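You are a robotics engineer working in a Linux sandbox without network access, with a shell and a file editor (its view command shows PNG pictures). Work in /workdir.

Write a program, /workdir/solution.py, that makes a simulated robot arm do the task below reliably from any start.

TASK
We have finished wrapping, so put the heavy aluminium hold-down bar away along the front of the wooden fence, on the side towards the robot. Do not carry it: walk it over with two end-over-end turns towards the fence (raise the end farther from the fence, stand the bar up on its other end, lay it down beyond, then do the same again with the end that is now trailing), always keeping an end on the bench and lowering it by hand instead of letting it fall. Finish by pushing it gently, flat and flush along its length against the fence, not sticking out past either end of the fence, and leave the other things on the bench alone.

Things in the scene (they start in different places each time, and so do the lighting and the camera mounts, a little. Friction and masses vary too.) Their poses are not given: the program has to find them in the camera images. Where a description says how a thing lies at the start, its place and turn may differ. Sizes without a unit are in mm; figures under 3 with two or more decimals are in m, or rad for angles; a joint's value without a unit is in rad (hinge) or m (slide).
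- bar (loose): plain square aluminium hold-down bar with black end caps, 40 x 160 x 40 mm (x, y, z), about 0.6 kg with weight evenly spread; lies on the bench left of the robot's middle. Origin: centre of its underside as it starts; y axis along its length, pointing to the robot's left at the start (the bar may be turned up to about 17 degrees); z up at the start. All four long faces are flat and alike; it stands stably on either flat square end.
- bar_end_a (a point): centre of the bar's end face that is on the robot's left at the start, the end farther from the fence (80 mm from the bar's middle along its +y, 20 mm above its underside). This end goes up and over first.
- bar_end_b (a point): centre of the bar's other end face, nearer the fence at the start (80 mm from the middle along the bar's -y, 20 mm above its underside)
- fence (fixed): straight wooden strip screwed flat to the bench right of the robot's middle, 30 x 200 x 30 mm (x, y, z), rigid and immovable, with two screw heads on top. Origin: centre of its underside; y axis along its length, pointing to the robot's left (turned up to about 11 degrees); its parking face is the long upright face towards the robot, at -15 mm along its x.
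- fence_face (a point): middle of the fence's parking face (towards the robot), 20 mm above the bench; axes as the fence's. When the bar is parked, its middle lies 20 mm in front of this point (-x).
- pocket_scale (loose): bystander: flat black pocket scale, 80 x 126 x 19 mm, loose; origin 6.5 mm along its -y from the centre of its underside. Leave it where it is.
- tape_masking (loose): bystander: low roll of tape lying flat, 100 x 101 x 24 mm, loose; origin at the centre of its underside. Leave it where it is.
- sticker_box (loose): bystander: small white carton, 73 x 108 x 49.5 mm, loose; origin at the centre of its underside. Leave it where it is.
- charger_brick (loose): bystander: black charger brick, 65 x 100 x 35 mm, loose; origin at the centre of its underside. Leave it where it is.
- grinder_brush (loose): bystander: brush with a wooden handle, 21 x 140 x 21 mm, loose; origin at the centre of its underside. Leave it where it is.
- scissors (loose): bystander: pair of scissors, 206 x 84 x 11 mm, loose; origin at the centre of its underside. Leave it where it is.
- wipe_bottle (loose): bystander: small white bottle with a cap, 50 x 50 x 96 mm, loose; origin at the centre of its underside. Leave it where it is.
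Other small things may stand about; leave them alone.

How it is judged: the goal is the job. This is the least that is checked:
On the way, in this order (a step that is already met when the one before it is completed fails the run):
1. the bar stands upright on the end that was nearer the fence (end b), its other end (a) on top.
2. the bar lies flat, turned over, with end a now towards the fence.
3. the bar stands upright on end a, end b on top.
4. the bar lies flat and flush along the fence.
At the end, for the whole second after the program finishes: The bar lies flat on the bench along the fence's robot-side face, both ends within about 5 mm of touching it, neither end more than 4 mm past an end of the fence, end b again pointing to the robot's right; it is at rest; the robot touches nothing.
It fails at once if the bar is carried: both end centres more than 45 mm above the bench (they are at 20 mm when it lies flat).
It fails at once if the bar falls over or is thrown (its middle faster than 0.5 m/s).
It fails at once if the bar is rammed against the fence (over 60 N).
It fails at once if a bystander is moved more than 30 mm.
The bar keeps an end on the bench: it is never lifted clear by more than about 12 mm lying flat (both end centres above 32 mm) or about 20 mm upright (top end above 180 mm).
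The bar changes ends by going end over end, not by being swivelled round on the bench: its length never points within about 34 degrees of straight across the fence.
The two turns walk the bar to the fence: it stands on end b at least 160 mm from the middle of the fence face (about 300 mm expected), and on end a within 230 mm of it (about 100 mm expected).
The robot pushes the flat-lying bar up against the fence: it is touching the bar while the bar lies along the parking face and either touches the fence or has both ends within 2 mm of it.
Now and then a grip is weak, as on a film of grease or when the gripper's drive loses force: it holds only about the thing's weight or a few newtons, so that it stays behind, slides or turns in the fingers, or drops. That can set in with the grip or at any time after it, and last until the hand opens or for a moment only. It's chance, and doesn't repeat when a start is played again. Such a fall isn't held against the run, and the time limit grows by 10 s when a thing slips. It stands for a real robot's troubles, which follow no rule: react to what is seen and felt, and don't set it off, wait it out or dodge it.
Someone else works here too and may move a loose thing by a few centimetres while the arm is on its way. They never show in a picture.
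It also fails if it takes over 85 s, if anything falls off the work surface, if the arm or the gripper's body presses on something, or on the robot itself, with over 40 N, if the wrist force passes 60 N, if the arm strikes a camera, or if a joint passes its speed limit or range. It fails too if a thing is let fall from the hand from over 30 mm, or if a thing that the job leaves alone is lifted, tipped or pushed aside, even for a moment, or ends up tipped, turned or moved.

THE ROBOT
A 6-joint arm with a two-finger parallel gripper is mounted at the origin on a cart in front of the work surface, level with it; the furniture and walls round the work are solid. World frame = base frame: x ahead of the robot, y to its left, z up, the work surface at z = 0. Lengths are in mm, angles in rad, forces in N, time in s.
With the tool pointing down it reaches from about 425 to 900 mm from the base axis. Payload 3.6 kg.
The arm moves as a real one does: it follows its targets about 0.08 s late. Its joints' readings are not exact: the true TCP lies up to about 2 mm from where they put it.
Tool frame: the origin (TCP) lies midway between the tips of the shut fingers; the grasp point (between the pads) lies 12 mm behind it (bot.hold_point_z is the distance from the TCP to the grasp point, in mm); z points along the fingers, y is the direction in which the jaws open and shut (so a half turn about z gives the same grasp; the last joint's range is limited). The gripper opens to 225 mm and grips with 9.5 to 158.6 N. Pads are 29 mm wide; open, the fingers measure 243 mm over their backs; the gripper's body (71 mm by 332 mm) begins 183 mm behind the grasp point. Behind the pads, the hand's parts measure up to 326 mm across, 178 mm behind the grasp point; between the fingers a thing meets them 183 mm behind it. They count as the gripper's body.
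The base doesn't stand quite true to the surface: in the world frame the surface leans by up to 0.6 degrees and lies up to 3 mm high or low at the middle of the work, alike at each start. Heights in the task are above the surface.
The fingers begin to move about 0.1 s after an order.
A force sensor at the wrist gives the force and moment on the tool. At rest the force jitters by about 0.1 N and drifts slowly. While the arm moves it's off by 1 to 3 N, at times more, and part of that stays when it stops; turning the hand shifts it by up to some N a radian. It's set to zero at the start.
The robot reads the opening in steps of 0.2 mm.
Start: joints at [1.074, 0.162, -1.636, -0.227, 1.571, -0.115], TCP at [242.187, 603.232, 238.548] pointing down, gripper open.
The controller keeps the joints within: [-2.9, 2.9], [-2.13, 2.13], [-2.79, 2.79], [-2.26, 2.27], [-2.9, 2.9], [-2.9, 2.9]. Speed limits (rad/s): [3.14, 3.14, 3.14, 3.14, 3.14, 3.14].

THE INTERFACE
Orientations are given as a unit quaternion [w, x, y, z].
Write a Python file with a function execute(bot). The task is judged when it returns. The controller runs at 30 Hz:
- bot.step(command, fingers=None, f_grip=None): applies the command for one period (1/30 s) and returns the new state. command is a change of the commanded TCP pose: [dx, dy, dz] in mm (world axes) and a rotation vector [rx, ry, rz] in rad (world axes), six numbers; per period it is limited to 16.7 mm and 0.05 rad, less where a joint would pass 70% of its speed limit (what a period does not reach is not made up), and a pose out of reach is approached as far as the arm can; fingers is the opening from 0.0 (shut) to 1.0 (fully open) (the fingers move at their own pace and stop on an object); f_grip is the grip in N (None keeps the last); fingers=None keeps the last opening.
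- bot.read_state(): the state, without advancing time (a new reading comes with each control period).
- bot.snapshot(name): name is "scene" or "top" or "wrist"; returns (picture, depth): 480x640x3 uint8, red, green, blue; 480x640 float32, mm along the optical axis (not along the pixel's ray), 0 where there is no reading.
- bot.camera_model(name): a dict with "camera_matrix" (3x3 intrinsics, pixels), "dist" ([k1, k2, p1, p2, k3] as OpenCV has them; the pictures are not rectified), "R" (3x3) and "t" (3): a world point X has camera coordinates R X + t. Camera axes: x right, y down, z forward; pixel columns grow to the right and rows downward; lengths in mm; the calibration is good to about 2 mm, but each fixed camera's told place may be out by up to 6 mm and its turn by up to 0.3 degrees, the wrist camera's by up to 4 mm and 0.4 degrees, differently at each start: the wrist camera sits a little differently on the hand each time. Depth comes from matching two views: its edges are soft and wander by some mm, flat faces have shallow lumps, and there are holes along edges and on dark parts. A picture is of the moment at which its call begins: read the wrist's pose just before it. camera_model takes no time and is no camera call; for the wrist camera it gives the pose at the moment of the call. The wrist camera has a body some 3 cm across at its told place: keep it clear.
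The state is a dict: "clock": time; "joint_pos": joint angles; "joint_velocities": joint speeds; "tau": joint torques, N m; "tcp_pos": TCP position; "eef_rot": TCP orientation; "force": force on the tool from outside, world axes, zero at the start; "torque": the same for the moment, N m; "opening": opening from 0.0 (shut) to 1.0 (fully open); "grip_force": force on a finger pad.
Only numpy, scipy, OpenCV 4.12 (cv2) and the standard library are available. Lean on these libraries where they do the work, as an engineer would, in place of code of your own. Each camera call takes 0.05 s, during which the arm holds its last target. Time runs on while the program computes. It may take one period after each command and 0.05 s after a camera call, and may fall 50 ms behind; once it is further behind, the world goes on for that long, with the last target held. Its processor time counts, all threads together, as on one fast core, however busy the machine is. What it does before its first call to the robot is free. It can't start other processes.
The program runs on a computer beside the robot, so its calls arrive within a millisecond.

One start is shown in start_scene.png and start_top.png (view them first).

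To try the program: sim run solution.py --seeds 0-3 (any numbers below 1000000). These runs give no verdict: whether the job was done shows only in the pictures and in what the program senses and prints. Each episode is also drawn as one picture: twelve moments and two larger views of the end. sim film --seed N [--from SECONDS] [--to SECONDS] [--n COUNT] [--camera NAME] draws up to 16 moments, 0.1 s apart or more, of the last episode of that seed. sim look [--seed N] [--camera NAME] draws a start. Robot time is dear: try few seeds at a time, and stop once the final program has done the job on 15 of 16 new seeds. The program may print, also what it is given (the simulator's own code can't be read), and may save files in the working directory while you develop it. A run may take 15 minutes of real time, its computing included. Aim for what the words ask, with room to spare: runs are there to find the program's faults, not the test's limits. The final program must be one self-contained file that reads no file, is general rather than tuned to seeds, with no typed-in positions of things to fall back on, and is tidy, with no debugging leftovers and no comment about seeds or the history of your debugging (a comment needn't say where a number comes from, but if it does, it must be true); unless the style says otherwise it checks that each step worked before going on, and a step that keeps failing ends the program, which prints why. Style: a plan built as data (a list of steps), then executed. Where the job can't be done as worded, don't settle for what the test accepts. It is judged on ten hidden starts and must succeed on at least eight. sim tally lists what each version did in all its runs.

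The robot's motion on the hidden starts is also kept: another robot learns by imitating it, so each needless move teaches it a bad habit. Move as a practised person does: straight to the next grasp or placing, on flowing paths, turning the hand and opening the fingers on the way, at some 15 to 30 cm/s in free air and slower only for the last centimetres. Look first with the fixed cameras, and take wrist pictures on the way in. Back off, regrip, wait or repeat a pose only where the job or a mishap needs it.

View /workdir/start_scene.png

View /workdir/start_top.png

```bash
cd /workdir; ls -la; sim --help; python3 -c "import sys; print(sys.version)"; nproc
```

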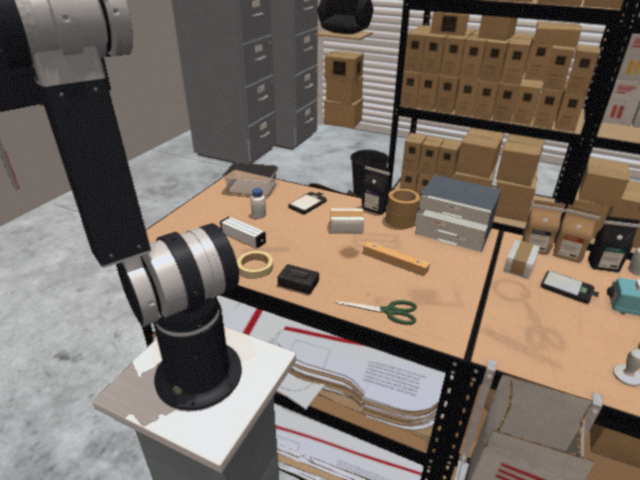

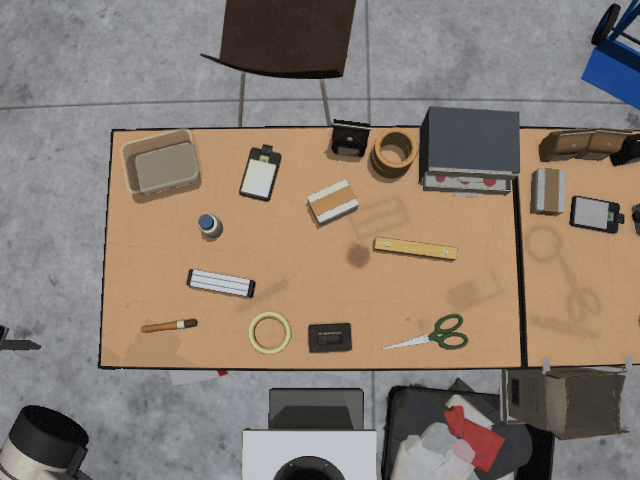

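```text
total 936
drwxr-xr-x  3 agent agent   4096 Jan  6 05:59 .
drwxr-xr-x 23 root  root    4096 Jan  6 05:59 ..
drwxr-xr-x  2 agent agent   4096 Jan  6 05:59 pics
-rw-r--r--  1 agent agent 510684 Jan  1  1970 start_scene.png
-rw-r--r--  1 agent agent 432894 Jan  1  1970 start_top.png
usage: sim [-h] {run,look,film,tally} ...

positional arguments:
  {run,look,film,tally}

options:
  -h, --help            show this help message and exit
3.13.15 (main, Aug  5 2026, 12:25:43) [GCC 15.3.0]
4
```

```bash
cd /workdir; for c in run look film tally; do sim $c --help; done; sim tally; for s in 1 2 3; do sim look --seed $s --camera top; done; sim look --seed 1 --camera wrist; ls pics; python3 -c "import numpy, scipy, cv2; print(numpy.__version__, scipy.__version__, cv2.__version__)"; python3 -c "import matplotlib"
```

```text
usage: sim run [-h] [--seeds SEEDS] [--film] program

positional arguments:
  program

options:
  -h, --help     show this help message and exit
  --seeds SEEDS
  --film
usage: sim look [-h] [--seed SEED] [--camera CAMERA]

options:
  -h, --help       show this help message and exit
  --seed SEED
  --camera CAMERA
usage: sim film [-h] [--seed SEED] [--from START] [--to STOP] [--n N]
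                [--camera CAMERA]

options:
  -h, --help       show this help message and exit
  --seed SEED
  --from START
  --to STOP
  --n N
  --camera CAMERA
usage: sim tally [-h] [program]

positional arguments:
  program

options:
  -h, --help  show this help message and exit
no runs yet
picture: /workdir/pics/look_1.png
picture: /workdir/pics/look_2.png
picture: /workdir/pics/look_3.png
picture: /workdir/pics/look_4.png
look_1.png
look_2.png
look_3.png
look_4.png
2.3.5 1.16.1 4.12.0
Traceback (most recent call last):
  File "<string>", line 1, in <module>
    import matplotlib
ModuleNotFoundError: No module named 'matplotlib'
```

```bash
cd /workdir; python3 -c "
import cv2,numpy as np
im=[cv2.imread(f'pics/look_{i}.png') for i in (1,2,3,4)]
print([i.shape for i in im])
cv2.imwrite('m.png',np.vstack([np.hstack(im[:2]),np.hstack(im[2:])]))"
```

View /workdir/m.png

```text
[(480, 640, 3), (480, 640, 3), (480, 640, 3), (480, 640, 3)]
```

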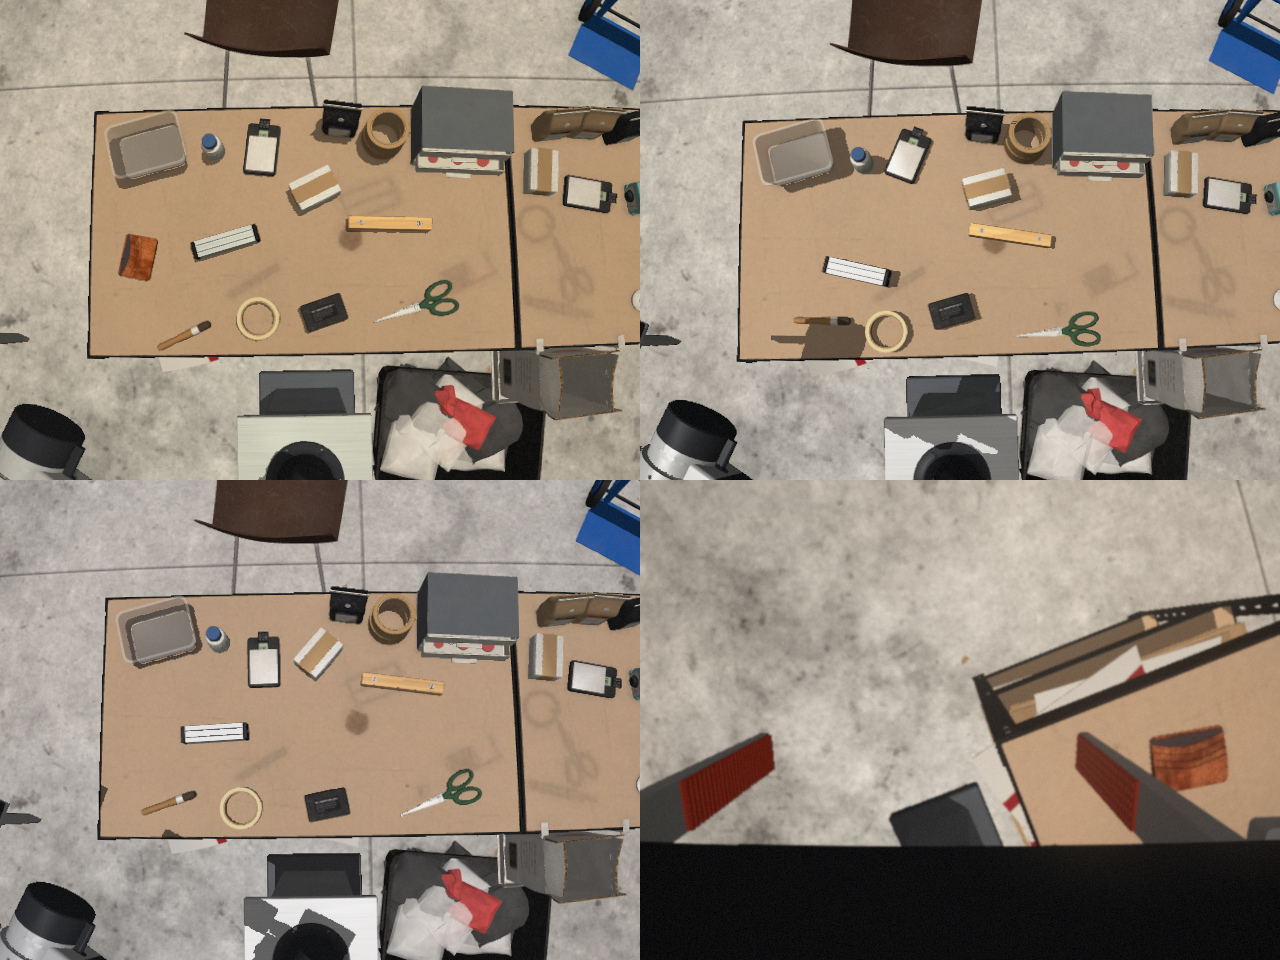

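```bash
cd /workdir; mkdir -p dev data; cat > dev/grab.py <<'E'
import pickle, time, os
def execute(bot):
    d={'state':bot.read_state(),'hz':bot.hold_point_z}
    for n in ('top','scene','wrist'):
        m=bot.camera_model(n); d[n]=(m,)+tuple(bot.snapshot(n))
    k='%d'%(abs(d['top'][0]['t'][0])*1000)
    pickle.dump(d,open(f'/workdir/data/start_{k}.pkl','wb'))
    print(k, d['top'][0]['t'])
    if not os.path.exists('/workdir/data/x'):
        open('/workdir/data/x','w'); print(d['state'],d['hz'],[d[n][0] for n in ('top','scene','wrist')], dir(bot))
E
time sim run dev/grab.py --seeds 0-9; ls data pics
```

```text
seed 0: ran (1.45 s)
  peaks (forces smoothed over 0.04 s; joint_speed as a share of its limit): {'wrist_N': 0.27, 'joint_speed': 0.0}
  printed:
    11540 [ -11.540016    574.02857932 1278.36599219]
seed 1: ran (1.45 s)
  peaks (forces smoothed over 0.04 s; joint_speed as a share of its limit): {'wrist_N': 0.27, 'joint_speed': 0.0}
  printed:
    16894 [ -16.89402615  542.1167588  1287.53712436]
seed 2: ran (1.45 s)
  peaks (forces smoothed over 0.04 s; joint_speed as a share of its limit): {'wrist_N': 0.27, 'joint_speed': 0.0}
  printed:
    5661 [  -5.66122203  558.98991551 1306.64908144]
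seed 3: ran (1.45 s)
  peaks (forces smoothed over 0.04 s; joint_speed as a share of its limit): {'wrist_N': 0.27, 'joint_speed': 0.0}
  printed:
    15841 [ -15.84127338  555.8625078  1307.12410277]
    {'clock': 0.0, 'joint_pos': array([ 1.07370558,  0.16184579, -1.6363089 , -0.22642281,  1.57082212,
           -0.1153005 ]), 'joint_velocities': array([-5.42349080e-04,  5.62452837e-04,  5.95349232e-04,  1.26278837e-03,
           -3.07745523e-05, -8.19113063e-04]), 'tau': array([ 2.52360072e-01, -5.06229145e+01,  4.08186075e+01, -1.10773833e+01,
            3.35055470e-02, -5.06557635e-03]), 'tcp_pos': array([242.02685297, 602.96302135, 238.02227971]), 'eef_rot': array([ 2.04230785e-04,  8.28426862e-01,  5.60097059e-01, -4.21031041e-04]), 'force': array([0., 0., 0.]), 'torque': array([-0.00591594,  0.0009266 ,  0.00450987]), 'grip_force': 0.0, 'opening': 0.999768744996887} 11.5 [{'camera_matrix': array([[564.19130845,   0.        , 315.03929986],
           [  0.        , 564.19130845, 246.51567469],
           [  0.        ,   0.        ,   1.        ]]), 'dist': array([-0.13085775,  0.        ,  0.        ,  0.        ,  0.        ]), 'R': array([[-0.01243365, -0.99991221,  0.00457934],
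           [-0.99251182,  0.01178482, -0.12157882],
           [ 0.12151418, -0.00605672, -0.99257122]]), 't': array([ -15.84127338,  555.8625078 , 1307.12410277])}, {'camera_matrix': array([[466.52147134,   0.        , 322.66832618],
           [  0.        , 466.52147134, 233.53436077],
           [  0.        ,   0.        ,   1.        ]]), 'dist': array([-0.01495754,  0.        ,  0.        ,  0.        ,  0.        ]), 'R': array([[ 0.46557975, -0.88442834,  0.03196894],
           [-0.46663383, -0.2760179 , -0.84027792],
           [ 0.75198961,  0.3762986 , -0.54121252]]), 't': array([-271.17653889,  299.56323913,  999.94196732])}, {'camera_matrix': array([[411.82762186,   0.        , 317.75353064],
           [  0.        , 411.82762186, 238.45926615],
           [  0.        ,   0.        ,   1.        ]]), 'dist': array([-0.06545974,  0.        ,  0.        ,  0.        ,  0.        ]), 'R': array([[ 9.28048496e-01, -3.72459052e-01,  4.93516756e-04],
           [-3.64859111e-01, -9.08843975e-01,  2.02189166e-01],
           [-7.48586556e-02, -1.87821416e-01, -9.79346362e-01]]), 't': array([-22.14306126, 610.94964524, 668.28547517])}] ['Unreachable', '__class__', '__delattr__', '__dict__', '__dir__', '__doc__', '__eq__', '__format__', '__ge__', '__getattribute__', '__getstate__', '__gt__', '__hash__', '__init__', '__init_subclass__', '__le__', '__lt__', '__module__', '__ne__', '__new__', '__reduce__', '__reduce_ex__', '__repr__', '__setattr__', '__sizeof__', '__str__', '__subclasshook__', '__weakref__', 'camera_model', 'hold_point_z', 'read_state', 'snapshot', 'step']
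seed 4: ran (1.45 s)
  peaks (forces smoothed over 0.04 s; joint_speed as a share of its limit): {'wrist_N': 0.27, 'joint_speed': 0.0}
  printed:
    13186 [ -13.18686694  578.04787687 1268.97945965]
seed 5: ran (1.45 s)
  peaks (forces smoothed over 0.04 s; joint_speed as a share of its limit): {'wrist_N': 0.27, 'joint_speed': 0.0}
  printed:
    14517 [ -14.51739953  563.99362995 1299.15616647]
seed 6: ran (1.45 s)
  peaks (forces smoothed over 0.04 s; joint_speed as a share of its limit): {'wrist_N': 0.27, 'joint_speed': 0.0}
  printed:
    45442 [ -45.44222821  551.30423965 1307.47743179]
seed 7: ran (1.45 s)
  peaks (forces smoothed over 0.04 s; joint_speed as a share of its limit): {'wrist_N': 0.27, 'joint_speed': 0.0}
  printed:
    37415 [ -37.41567694  552.45610014 1279.58405913]
seed 8: ran (1.45 s)
  peaks (forces smoothed over 0.04 s; joint_speed as a share of its limit): {'wrist_N': 0.27, 'joint_speed': 0.0}
  printed:
    17156 [ -17.15667285  566.92458649 1288.85984785]
seed 9: ran (1.45 s)
  peaks (forces smoothed over 0.04 s; joint_speed as a share of its limit): {'wrist_N': 0.27, 'joint_speed': 0.0}
  printed:
    12178 [ -12.17850032  565.09121001 1295.20304995]
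10 run
data:
start_11540.pkl
start_12178.pkl
start_13186.pkl
start_14517.pkl
start_15841.pkl
start_16894.pkl
start_17156.pkl
start_37415.pkl
start_45442.pkl
start_5661.pkl
x

pics:
look_1.png
look_2.png
look_3.png
look_4.png

real	0m30.534s
user	0m0.026s
sys	0m0.018s
```

```bash
cd /workdir; i=0; for k in 11540 16894 5661 15841 13186 14517 45442 37415 17156 12178; do mv data/start_$k.pkl data/s$i.pkl; i=$((i+1)); done
cat > dev/util.py <<'E'
import numpy as np, cv2, pickle
def cloud(m,depth):
    v,u=np.mgrid[:480,:640]
    n=cv2.undistortPoints(np.stack([u,v],-1).reshape(-1,1,2).astype(np.float32),m['camera_matrix'],m['dist']).reshape(480,640,2)
    P=np.dstack([n*depth[...,None],depth])
    return (P-m['t'])@m['R']
def hcol(z,valid,lo=-10,hi=90):
    c=cv2.applyColorMap(np.clip((z-lo)/(hi-lo)*255,0,255).astype(np.uint8),cv2.COLORMAP_TURBO); c[~valid]=0; return c
E
cat > dev/v1.py <<'E'
from util import *
d=pickle.load(open('data/s0.pkl','rb'))
rows=[]
for n in ('top','scene'):
    m,im,de=d[n]; P=cloud(m,de)
    print(-m['R'].T@m['t'])
    c=hcol(P[...,2],de>0,-10,150)
    sl=np.s_[100:380,90:560] if n=='top' else np.s_[140:370,130:560]
    rows.append(np.hstack([cv2.resize(x[sl],(940,540),interpolation=cv2.INTER_NEAREST) for x in (im[...,::-1],c)]))
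cv2.imwrite('m.png',np.vstack(rows))
from scipy.spatial.transform import Rotation as Ro
s=d['state'];R=Ro.from_quat(s['eef_rot'],scalar_first=True).as_matrix();m=d['wrist'][0]
print(R, R.T@(-m['R'].T@m['t']-s['tcp_pos']), m['R']@R)
E
PYTHONPATH=dev python3 dev/v1.py
```

View /workdir/m.png

```text
Traceback (most recent call last):
  File "/workdir/dev/v1.py", line 1, in <module>
    from util import *
  File "/workdir/dev/util.py", line 1, in <module>
    import numpy as np, cv2, pickle
ModuleNotFoundError: No module named 'cv2'
```

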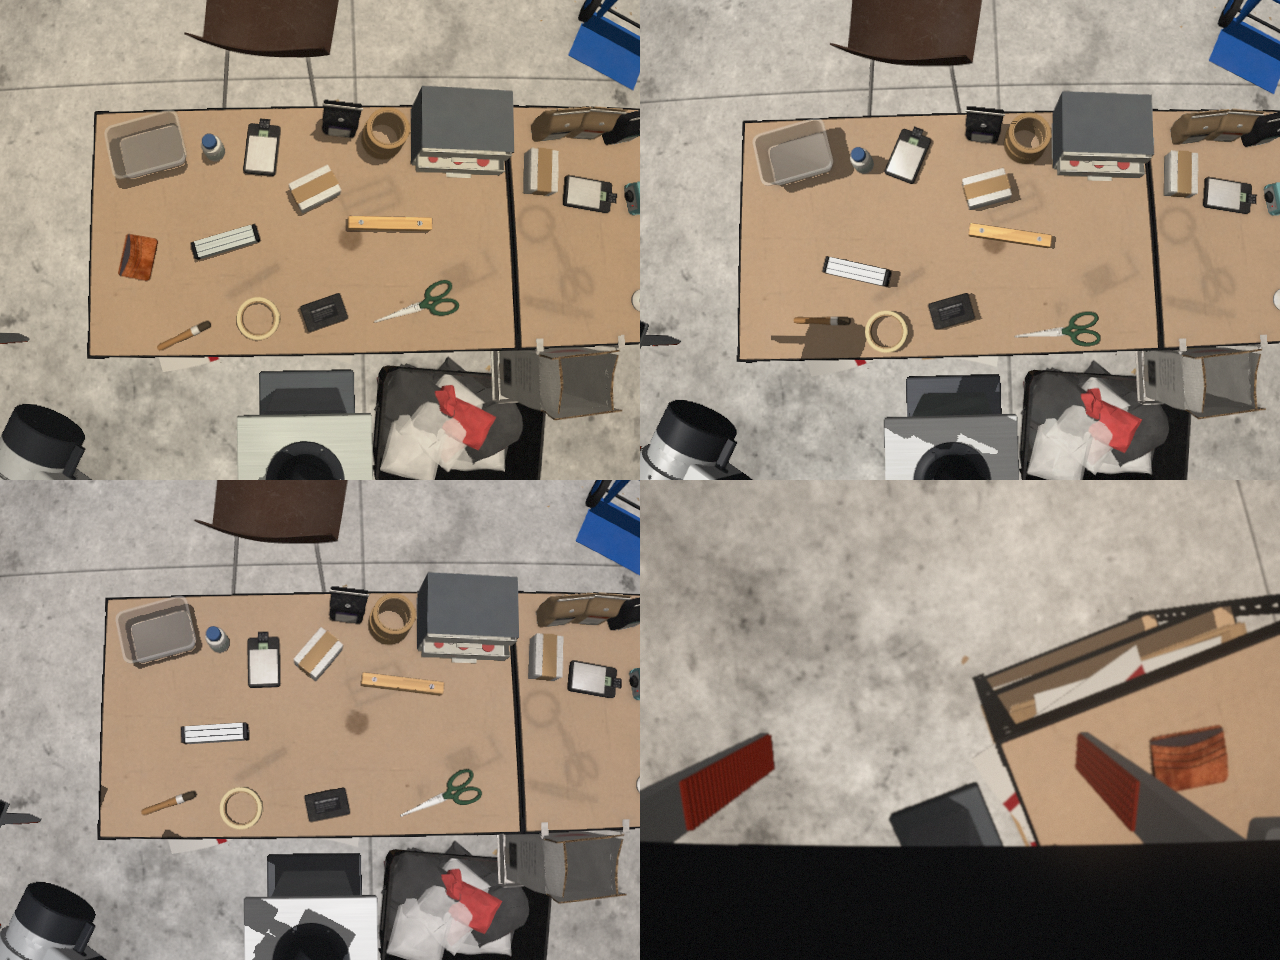

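```bash
cd /workdir; python3 dev/v1.py
```

View /workdir/m.png

```text
[ 391.41689231    3.99769322 1345.5996532 ]
[-490.76273223 -544.91657459  788.7990729 ]
[[ 3.72571757e-01  9.28003287e-01 -4.30276411e-04]
 [ 9.28002956e-01 -3.72571990e-01 -7.90884533e-04]
 [-8.94252385e-04 -1.04636541e-04 -9.99999595e-01]] [  83.45879153   21.78580585 -292.99638838] [[ 1.21115412e-04  9.99999814e-01 -5.98261828e-04]
 [-9.79526903e-01 -1.80226060e-06 -2.01313304e-01]
 [-2.01313267e-01  6.10395699e-04  9.79526720e-01]]
```

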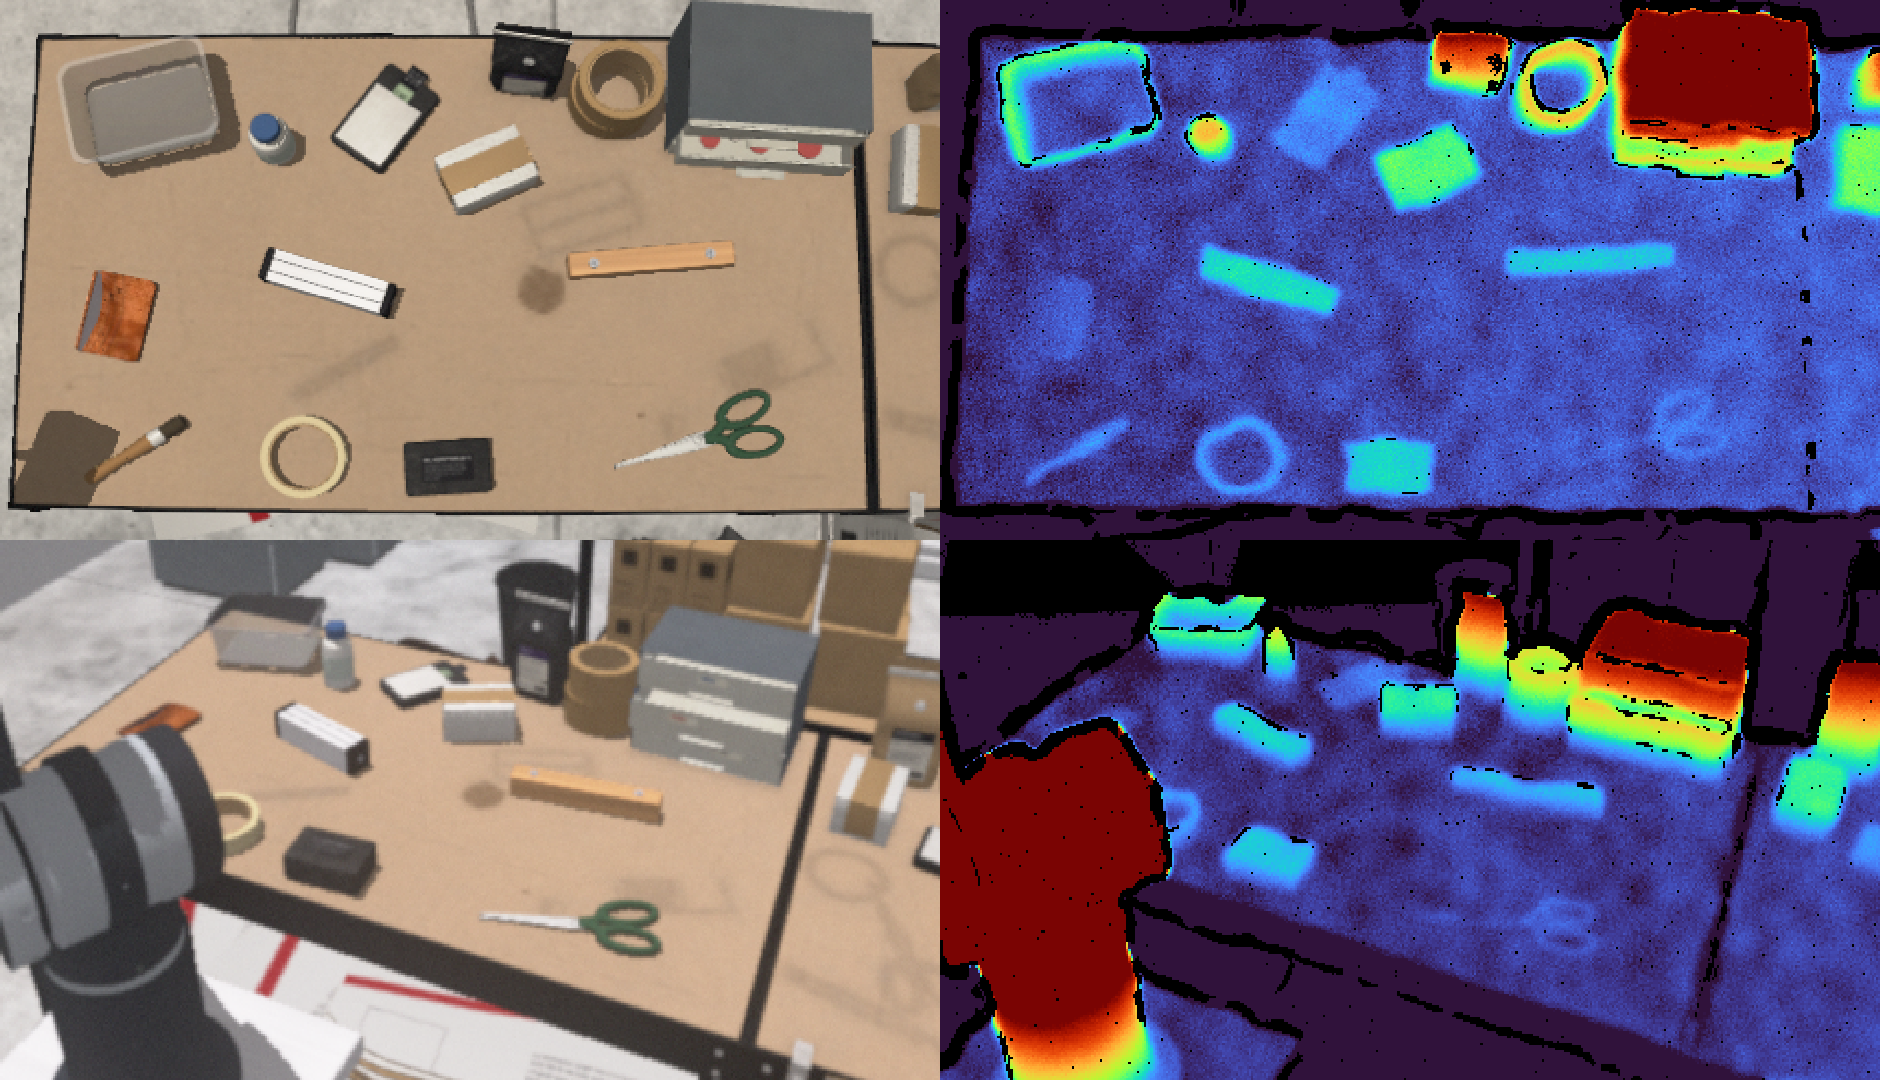

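```bash
cd /workdir; cat > dev/v2.py <<'E'
from util import *
ims=[]
for i in range(10):
    d=pickle.load(open(f'data/s{i}.pkl','rb'))
    m,im,de=d['top']; P=cloud(m,de)
    ok=(de>0)&(P[...,0]>380)&(P[...,0]<850)&(abs(P[...,1])<480)
    Q=P[ok]; w=abs(Q[:,2])<12
    for t in (8,5,4):
        c=np.linalg.lstsq(np.c_[Q[w,:2]-[600,0],np.ones(w.sum())],Q[w,2],rcond=None)[0]
        r=Q[:,2]-np.c_[Q[:,:2]-[600,0],np.ones(len(Q))]@c; w=abs(r)<t
    h=P[...,2]-(P[...,:2]-[600,0])@c[:2]-c[2]
    print(i,'plane',c.round(4), 'sd',r[w].std().round(2))
    n,lab=cv2.connectedComponents((ok&(h>17)).astype(np.uint8))
    for k in range(1,n):
        q=P[lab==k]
        if len(q)<300: continue
        (cx,cy),(a,b),an=cv2.minAreaRect(q[:,:2].astype(np.float32))
        if a>b: a,b,an=b,a,an-90
        if b>140 and a<60: print('   ',np.round([cx,cy,a,b,(an+90)%180-90,np.percentile(h[lab==k],70)],1))
    s=(de>0)&(h>120)&(P[...,0]>600)&(P[...,0]<1000)&(P[...,1]<-200)&(P[...,1]>-480); print('   drawer',np.percentile(P[s],[1,99],axis=0).round().tolist())
    H=np.full((350,550),-10.); v=(de>0)
    r_=((1000-P[...,0])/2).astype(int);c_=((550-P[...,1])/2).astype(int); v&=(r_>=0)&(r_<350)&(c_>=0)&(c_<550)
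    np.maximum.at(H,(r_[v],c_[v]),h[v]); H=cv2.dilate(H,np.ones((2,2)))
    o=hcol(H,H>-10,-10,180)
    for g in range(0,550,50): o[:,g+25:g+26]=128
    o[::50]=128; ims.append(o)
cv2.imwrite('m.png',np.vstack([np.hstack(ims[i:i+3]) for i in (0,3,6)]))
E
python3 dev/v2.py
```

View /workdir/m.png

```text
0 plane [ 0.0032 -0.0084  2.269 ] sd 2.12
    [578.4 136.1  49.8 172.4 -16.1  39.8]
    [ 607.3 -247.2   35.   203.1    2.3   29.5]
   drawer [[737.0, -476.0, 128.0], [883.0, -272.0, 163.0]]
1 plane [ 2.4000e-03 -4.0000e-03 -3.9309e+00] sd 2.12
    [ 598.9 -207.5   40.2  197.4   -0.    28.9]
    [560.5 185.4  49.7 167.1  15.4  40.2]
   drawer [[730.0, -472.0, 120.0], [879.0, -265.0, 156.0]]
2 plane [ 6.100e-03 -5.700e-03 -7.129e+00] sd 2.15
    [ 584.8 -154.4   35.9  204.3   -8.7   29.9]
    [510.1 219.3  47.6 170.7 -11.4  39.8]
   drawer [[741.0, -475.0, 118.0], [889.0, -271.0, 156.0]]
3 plane [ 3.100e-03 -1.260e-02  5.562e+00] sd 2.12
    [ 658.4 -234.8   37.1  190.1   -6.5   28.9]
    [547.1 219.3  50.  172.2   2.4  39.3]
   drawer [[732.0, -476.0, 133.0], [882.0, -275.0, 169.0]]
4 plane [ 0.0022 -0.0084 -1.3748] sd 2.12
    [562.5 163.2  47.6 168.8 -15.6  41.7]
    [ 544.9 -106.5   36.8  198.5   -7.1   29.2]
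   drawer [[726.0, -474.0, 124.0], [875.0, -273.0, 159.0]]
5 plane [ 2.1000e-03 -8.4000e-03 -5.3016e+00] sd 2.13
    [ 582.3 -283.2   39.9  199.3   -8.2   30.1]
    [523.6 300.1  47.5 162.9  -6.5  38.3]
   drawer [[730.0, -475.0, 121.0], [881.0, -274.0, 156.0]]
6 plane [ 0.0068 -0.0118  2.8835] sd 2.12
    [ 520.1 -157.3   37.2  200.6   -4.3   30.4]
    [479.1 246.6  46.9 165.2  -3.9  40.4]
   drawer [[733.0, -475.0, 130.0], [883.0, -274.0, 167.0]]
7 plane [ 0.0075 -0.0067  1.2286] sd 2.11
    [ 657.9 -273.4   38.2  211.     8.1   30. ]
    [554.5 319.   48.9 169.9  -7.3  38.7]
   drawer [[734.0, -475.0, 127.0], [887.0, -270.0, 164.0]]
8 plane [ 0.0029 -0.0085  1.0572] sd 2.13
    [ 596.  -339.    37.2  204.9   -2.    30.5]
    [464.6 243.6  49.8 162.6  12.4  39.7]
   drawer [[733.0, -477.0, 127.0], [880.0, -276.0, 163.0]]
9 plane [ 0.0062 -0.0078  4.1275] sd 2.13
    [ 676.  -256.5   34.5  198.7   11.6   30.5]
    [643.4  79.   49.7 164.6   8.2  39.4]
   drawer [[739.0, -474.0, 130.0], [888.0, -271.0, 166.0]]
```

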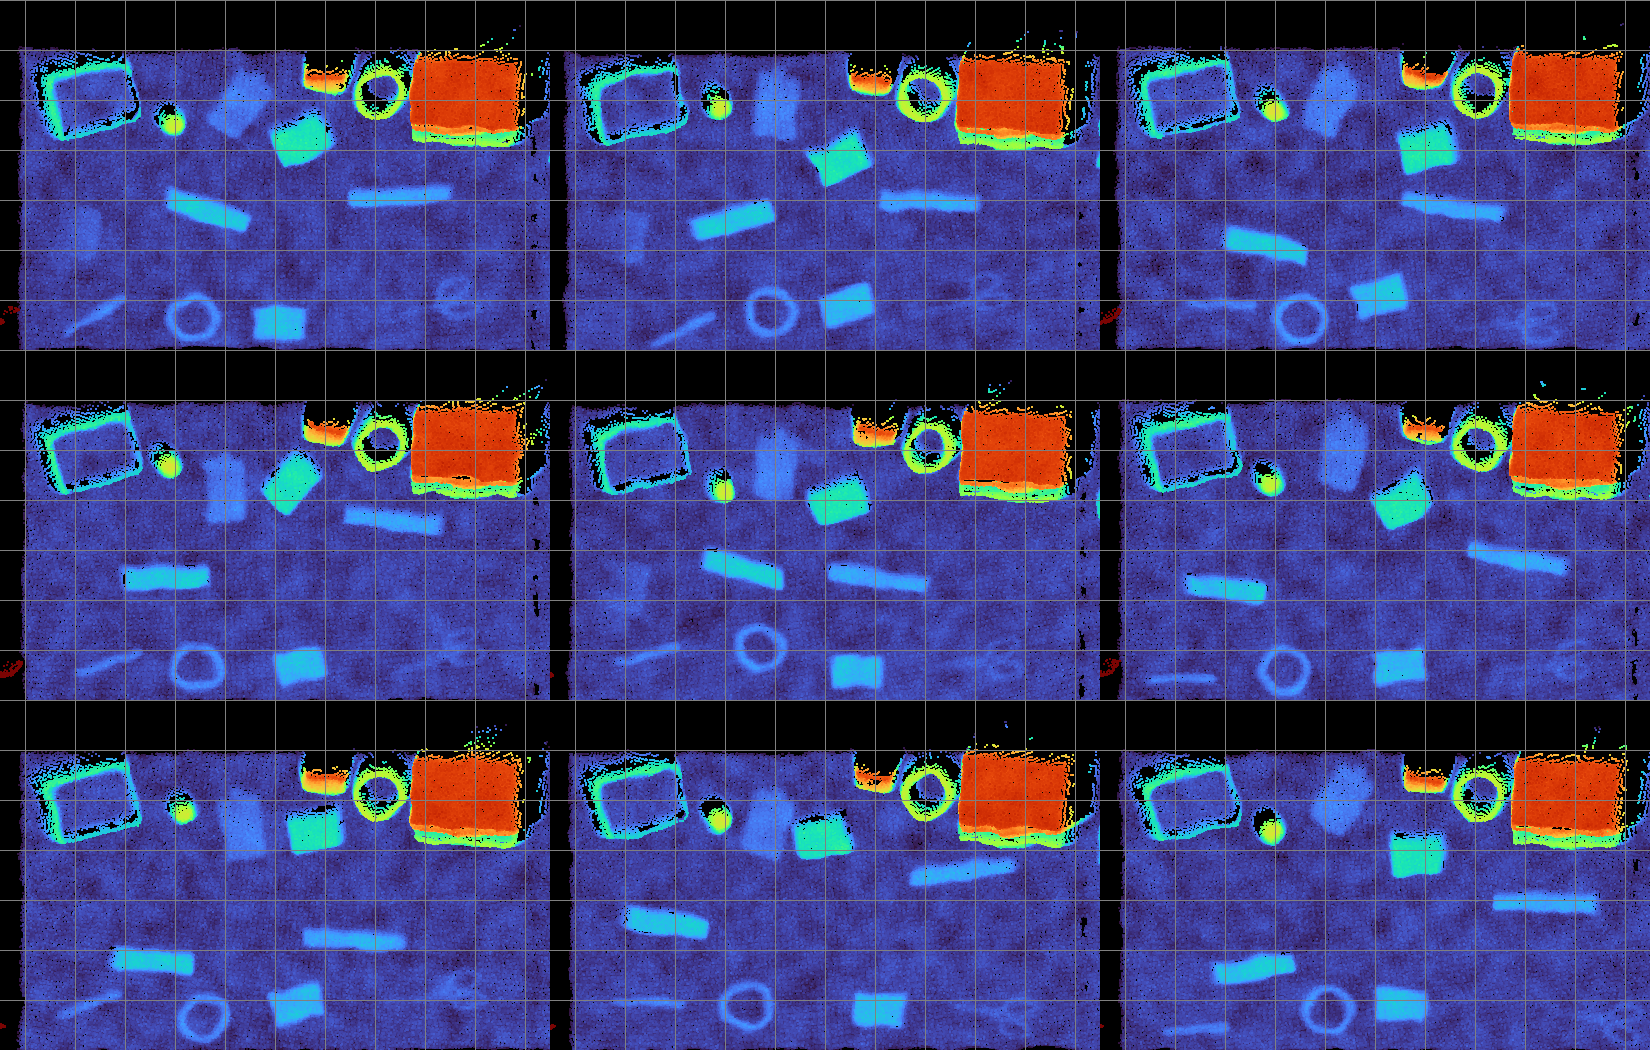

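```bash
cd /workdir; cat > dev/v3.py <<'E'
from util import *
from scipy.spatial.transform import Rotation as Ro
for i in range(10):
    d=pickle.load(open(f'data/s{i}.pkl','rb'))
    s=d['state'];R=Ro.from_quat(s['eef_rot'],scalar_first=True).as_matrix();m,im,de=d['wrist']
    f=im.astype(float); red=((f[...,0]>2.2*f[...,1])&(f[...,0]>2.2*f[...,2])&(f[...,0]>40)).astype(np.uint8)
    n,lab,st,ce=cv2.connectedComponentsWithStats(red)
    P=(cloud(m,de)-s['tcp_pos'])@R
    o=[(ce[k].round(1).tolist(),int(st[k,4]),np.median(P[(lab==k)&(de>0)],0).round(1).tolist()) for k in range(1,n) if st[k,4]>1200]
    print(i,(R.T@(-m['R'].T@m['t']-s['tcp_pos'])).round(1),Ro.from_matrix(m['R']@R).as_euler('zxy',degrees=True).round(2),m['camera_matrix'][[0,0,1],[0,2,2]].round(1),m['dist'][0].round(3),o)
E
python3 dev/v3.py
cat > dev/explore.py <<'E'
import numpy as np, pickle
from scipy.spatial.transform import Rotation as Ro, Slerp
def execute(bot):
    log=[];pics=[]
    s=bot.read_state(); C=[s['tcp_pos'].copy(),Ro.from_quat(s['eef_rot'],scalar_first=True)]
    def st(p,R,f=None,g=None,tag=''):
        s=bot.step(np.r_[p-C[0],(R*C[1].inv()).as_rotvec()],f,g); C[:]=[np.array(p,float),R]
        log.append(dict(s,cp=C[0],cr=R.as_quat(),tag=tag)); return s
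    def snap(n='wrist'):
        pics.append((n,bot.read_state(),bot.camera_model(n))+tuple(bot.snapshot(n)))
    def ori(yaw,lean): return Ro.from_euler('z',yaw,degrees=True)*Ro.from_euler('x',-lean,degrees=True)*Ro.from_matrix([[0,1,0],[1,0,0],[0,0,-1]])
    def go(g,R,T,f=None,tag='',snaps=()):
        p=np.array(g,float)+R.apply([0,0,11.5]); p0=C[0]-0; sl=Slerp([0,1],Ro.concatenate([C[1],R])); n=int(T*30)
        for i in range(1,n+1):
            u=i/n;u=u*u*(3-2*u); st(p0+(p-p0)*u,sl(u),f,tag=tag)
            if i in snaps: snap()
    def wait(n,f=None,g=None,tag='w'):
        for i in range(n): st(*C,f,g,tag)
    # seed 3: bar 547,219 yaw 2.4
    go([545,320,100],ori(2.4,40),2,.35,'app',(30,45)); wait(8); snap(); snap('scene');snap('top')
    go([545,281,30],ori(2.4,40),1,tag='in'); wait(8); snap()
    go([545,281,220],ori(2.4,40),1.,tag='up')
    go([545,100,220],ori(2.4,-55),2,tag='turn'); wait(8);snap('scene');snap('top')
    go([560,-130,150],ori(-8,65),2.5,tag='turn'); wait(8);snap();snap('scene');snap('top')
    go([530,-250,120],ori(0,0),1.5,0,tag='turn'); wait(8);snap();snap('scene')
    go([530,-250,26],ori(0,0),.8); wait(8)
    f0=bot.read_state()['force'][2]
    for i in range(100):
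        s=st(C[0]-[0,0,.25],C[1],tag='touch')
        if s['force'][2]-f0>10: break
    wait(10,tag='touch'); snap()
    go([420,-100,60],ori(0,0),1.2); wait(8)
    pickle.dump((log,pics),open('/workdir/data/ex.pkl','wb'))
E
sim run dev/explore.py --seeds 3
```

```text
0 [  83.5   21.8 -293. ] [-9.000e+01  1.161e+01 -3.000e-02] [411.8 317.8 238.5] -0.065 [([89.1, 302.1], 3998, [-0.5, -112.4, -70.5]), ([474.2, 301.1], 2900, [0.1, 113.0, -70.7])]
1 [  83.5   21.8 -293. ] [-9.000e+01  1.161e+01 -4.000e-02] [411.8 317.8 238.5] -0.065 [([84.0, 300.7], 4091, [-0.2, -115.8, -70.1]), ([480.2, 314.4], 1392, [-1.1, 109.5, -89.3])]
2 [  83.5   21.8 -293. ] [-9.000e+01  1.161e+01 -3.000e-02] [411.8 317.8 238.5] -0.065 [([91.3, 300.0], 3975, [-0.2, -112.5, -67.7]), ([474.3, 302.8], 2855, [-0.8, 112.9, -69.9])]
3 [  83.5   21.8 -293. ] [-9.000e+01  1.161e+01 -4.000e-02] [411.8 317.8 238.5] -0.065 [([86.7, 298.4], 4038, [1.7, -113.7, -70.2]), ([474.2, 298.7], 2837, [2.2, 112.3, -72.4])]
4 [  83.5   21.8 -293. ] [-9.000e+01  1.161e+01 -4.000e-02] [411.8 317.8 238.5] -0.065 [([91.1, 295.0], 3897, [2.8, -112.2, -67.3]), ([474.3, 297.5], 2281, [3.4, 111.5, -76.0])]
5 [  83.5   21.8 -293. ] [-9.000e+01  1.161e+01 -4.000e-02] [411.8 317.8 238.5] -0.065 [([91.0, 290.8], 3982, [5.2, -112.3, -67.1]), ([474.8, 292.7], 2819, [4.8, 113.3, -69.0])]
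6 [  83.5   21.8 -293. ] [-9.000e+01  1.161e+01 -3.000e-02] [411.8 317.8 238.5] -0.065 [([87.5, 300.3], 4166, [1.4, -111.9, -72.3]), ([477.3, 300.2], 2960, [2.1, 113.1, -74.6])]
7 [  83.5   21.8 -293. ] [-9.000e+01  1.161e+01 -4.000e-02] [411.8 317.8 238.5] -0.065 [([86.8, 299.1], 4042, [0.6, -114.3, -69.9]), ([472.8, 298.9], 2796, [2.3, 111.1, -72.4])]
8 [  83.5   21.8 -293. ] [-9.000e+01  1.161e+01 -4.000e-02] [411.8 317.8 238.5] -0.065 [([86.6, 298.2], 4087, [1.3, -114.4, -69.2]), ([472.2, 300.7], 2820, [0.9, 111.2, -70.4])]
9 [  83.5   21.8 -293. ] [-9.000e+01  1.161e+01 -3.000e-02] [411.8 317.8 238.5] -0.065 [([81.2, 304.4], 3029, [1.5, -111.1, -79.9])]
seed 3: ran (18.74 s, 0.28 s of it while the program computed)
  peaks (forces smoothed over 0.04 s; joint_speed as a share of its limit): {'wrist_N': 37.34, 'joint_speed': 0.46}; upsets: ['bar was moved 25 mm at 1.4 s']
seed 3 drawn, picture: /workdir/pics/film_11_3.png
1 run
```

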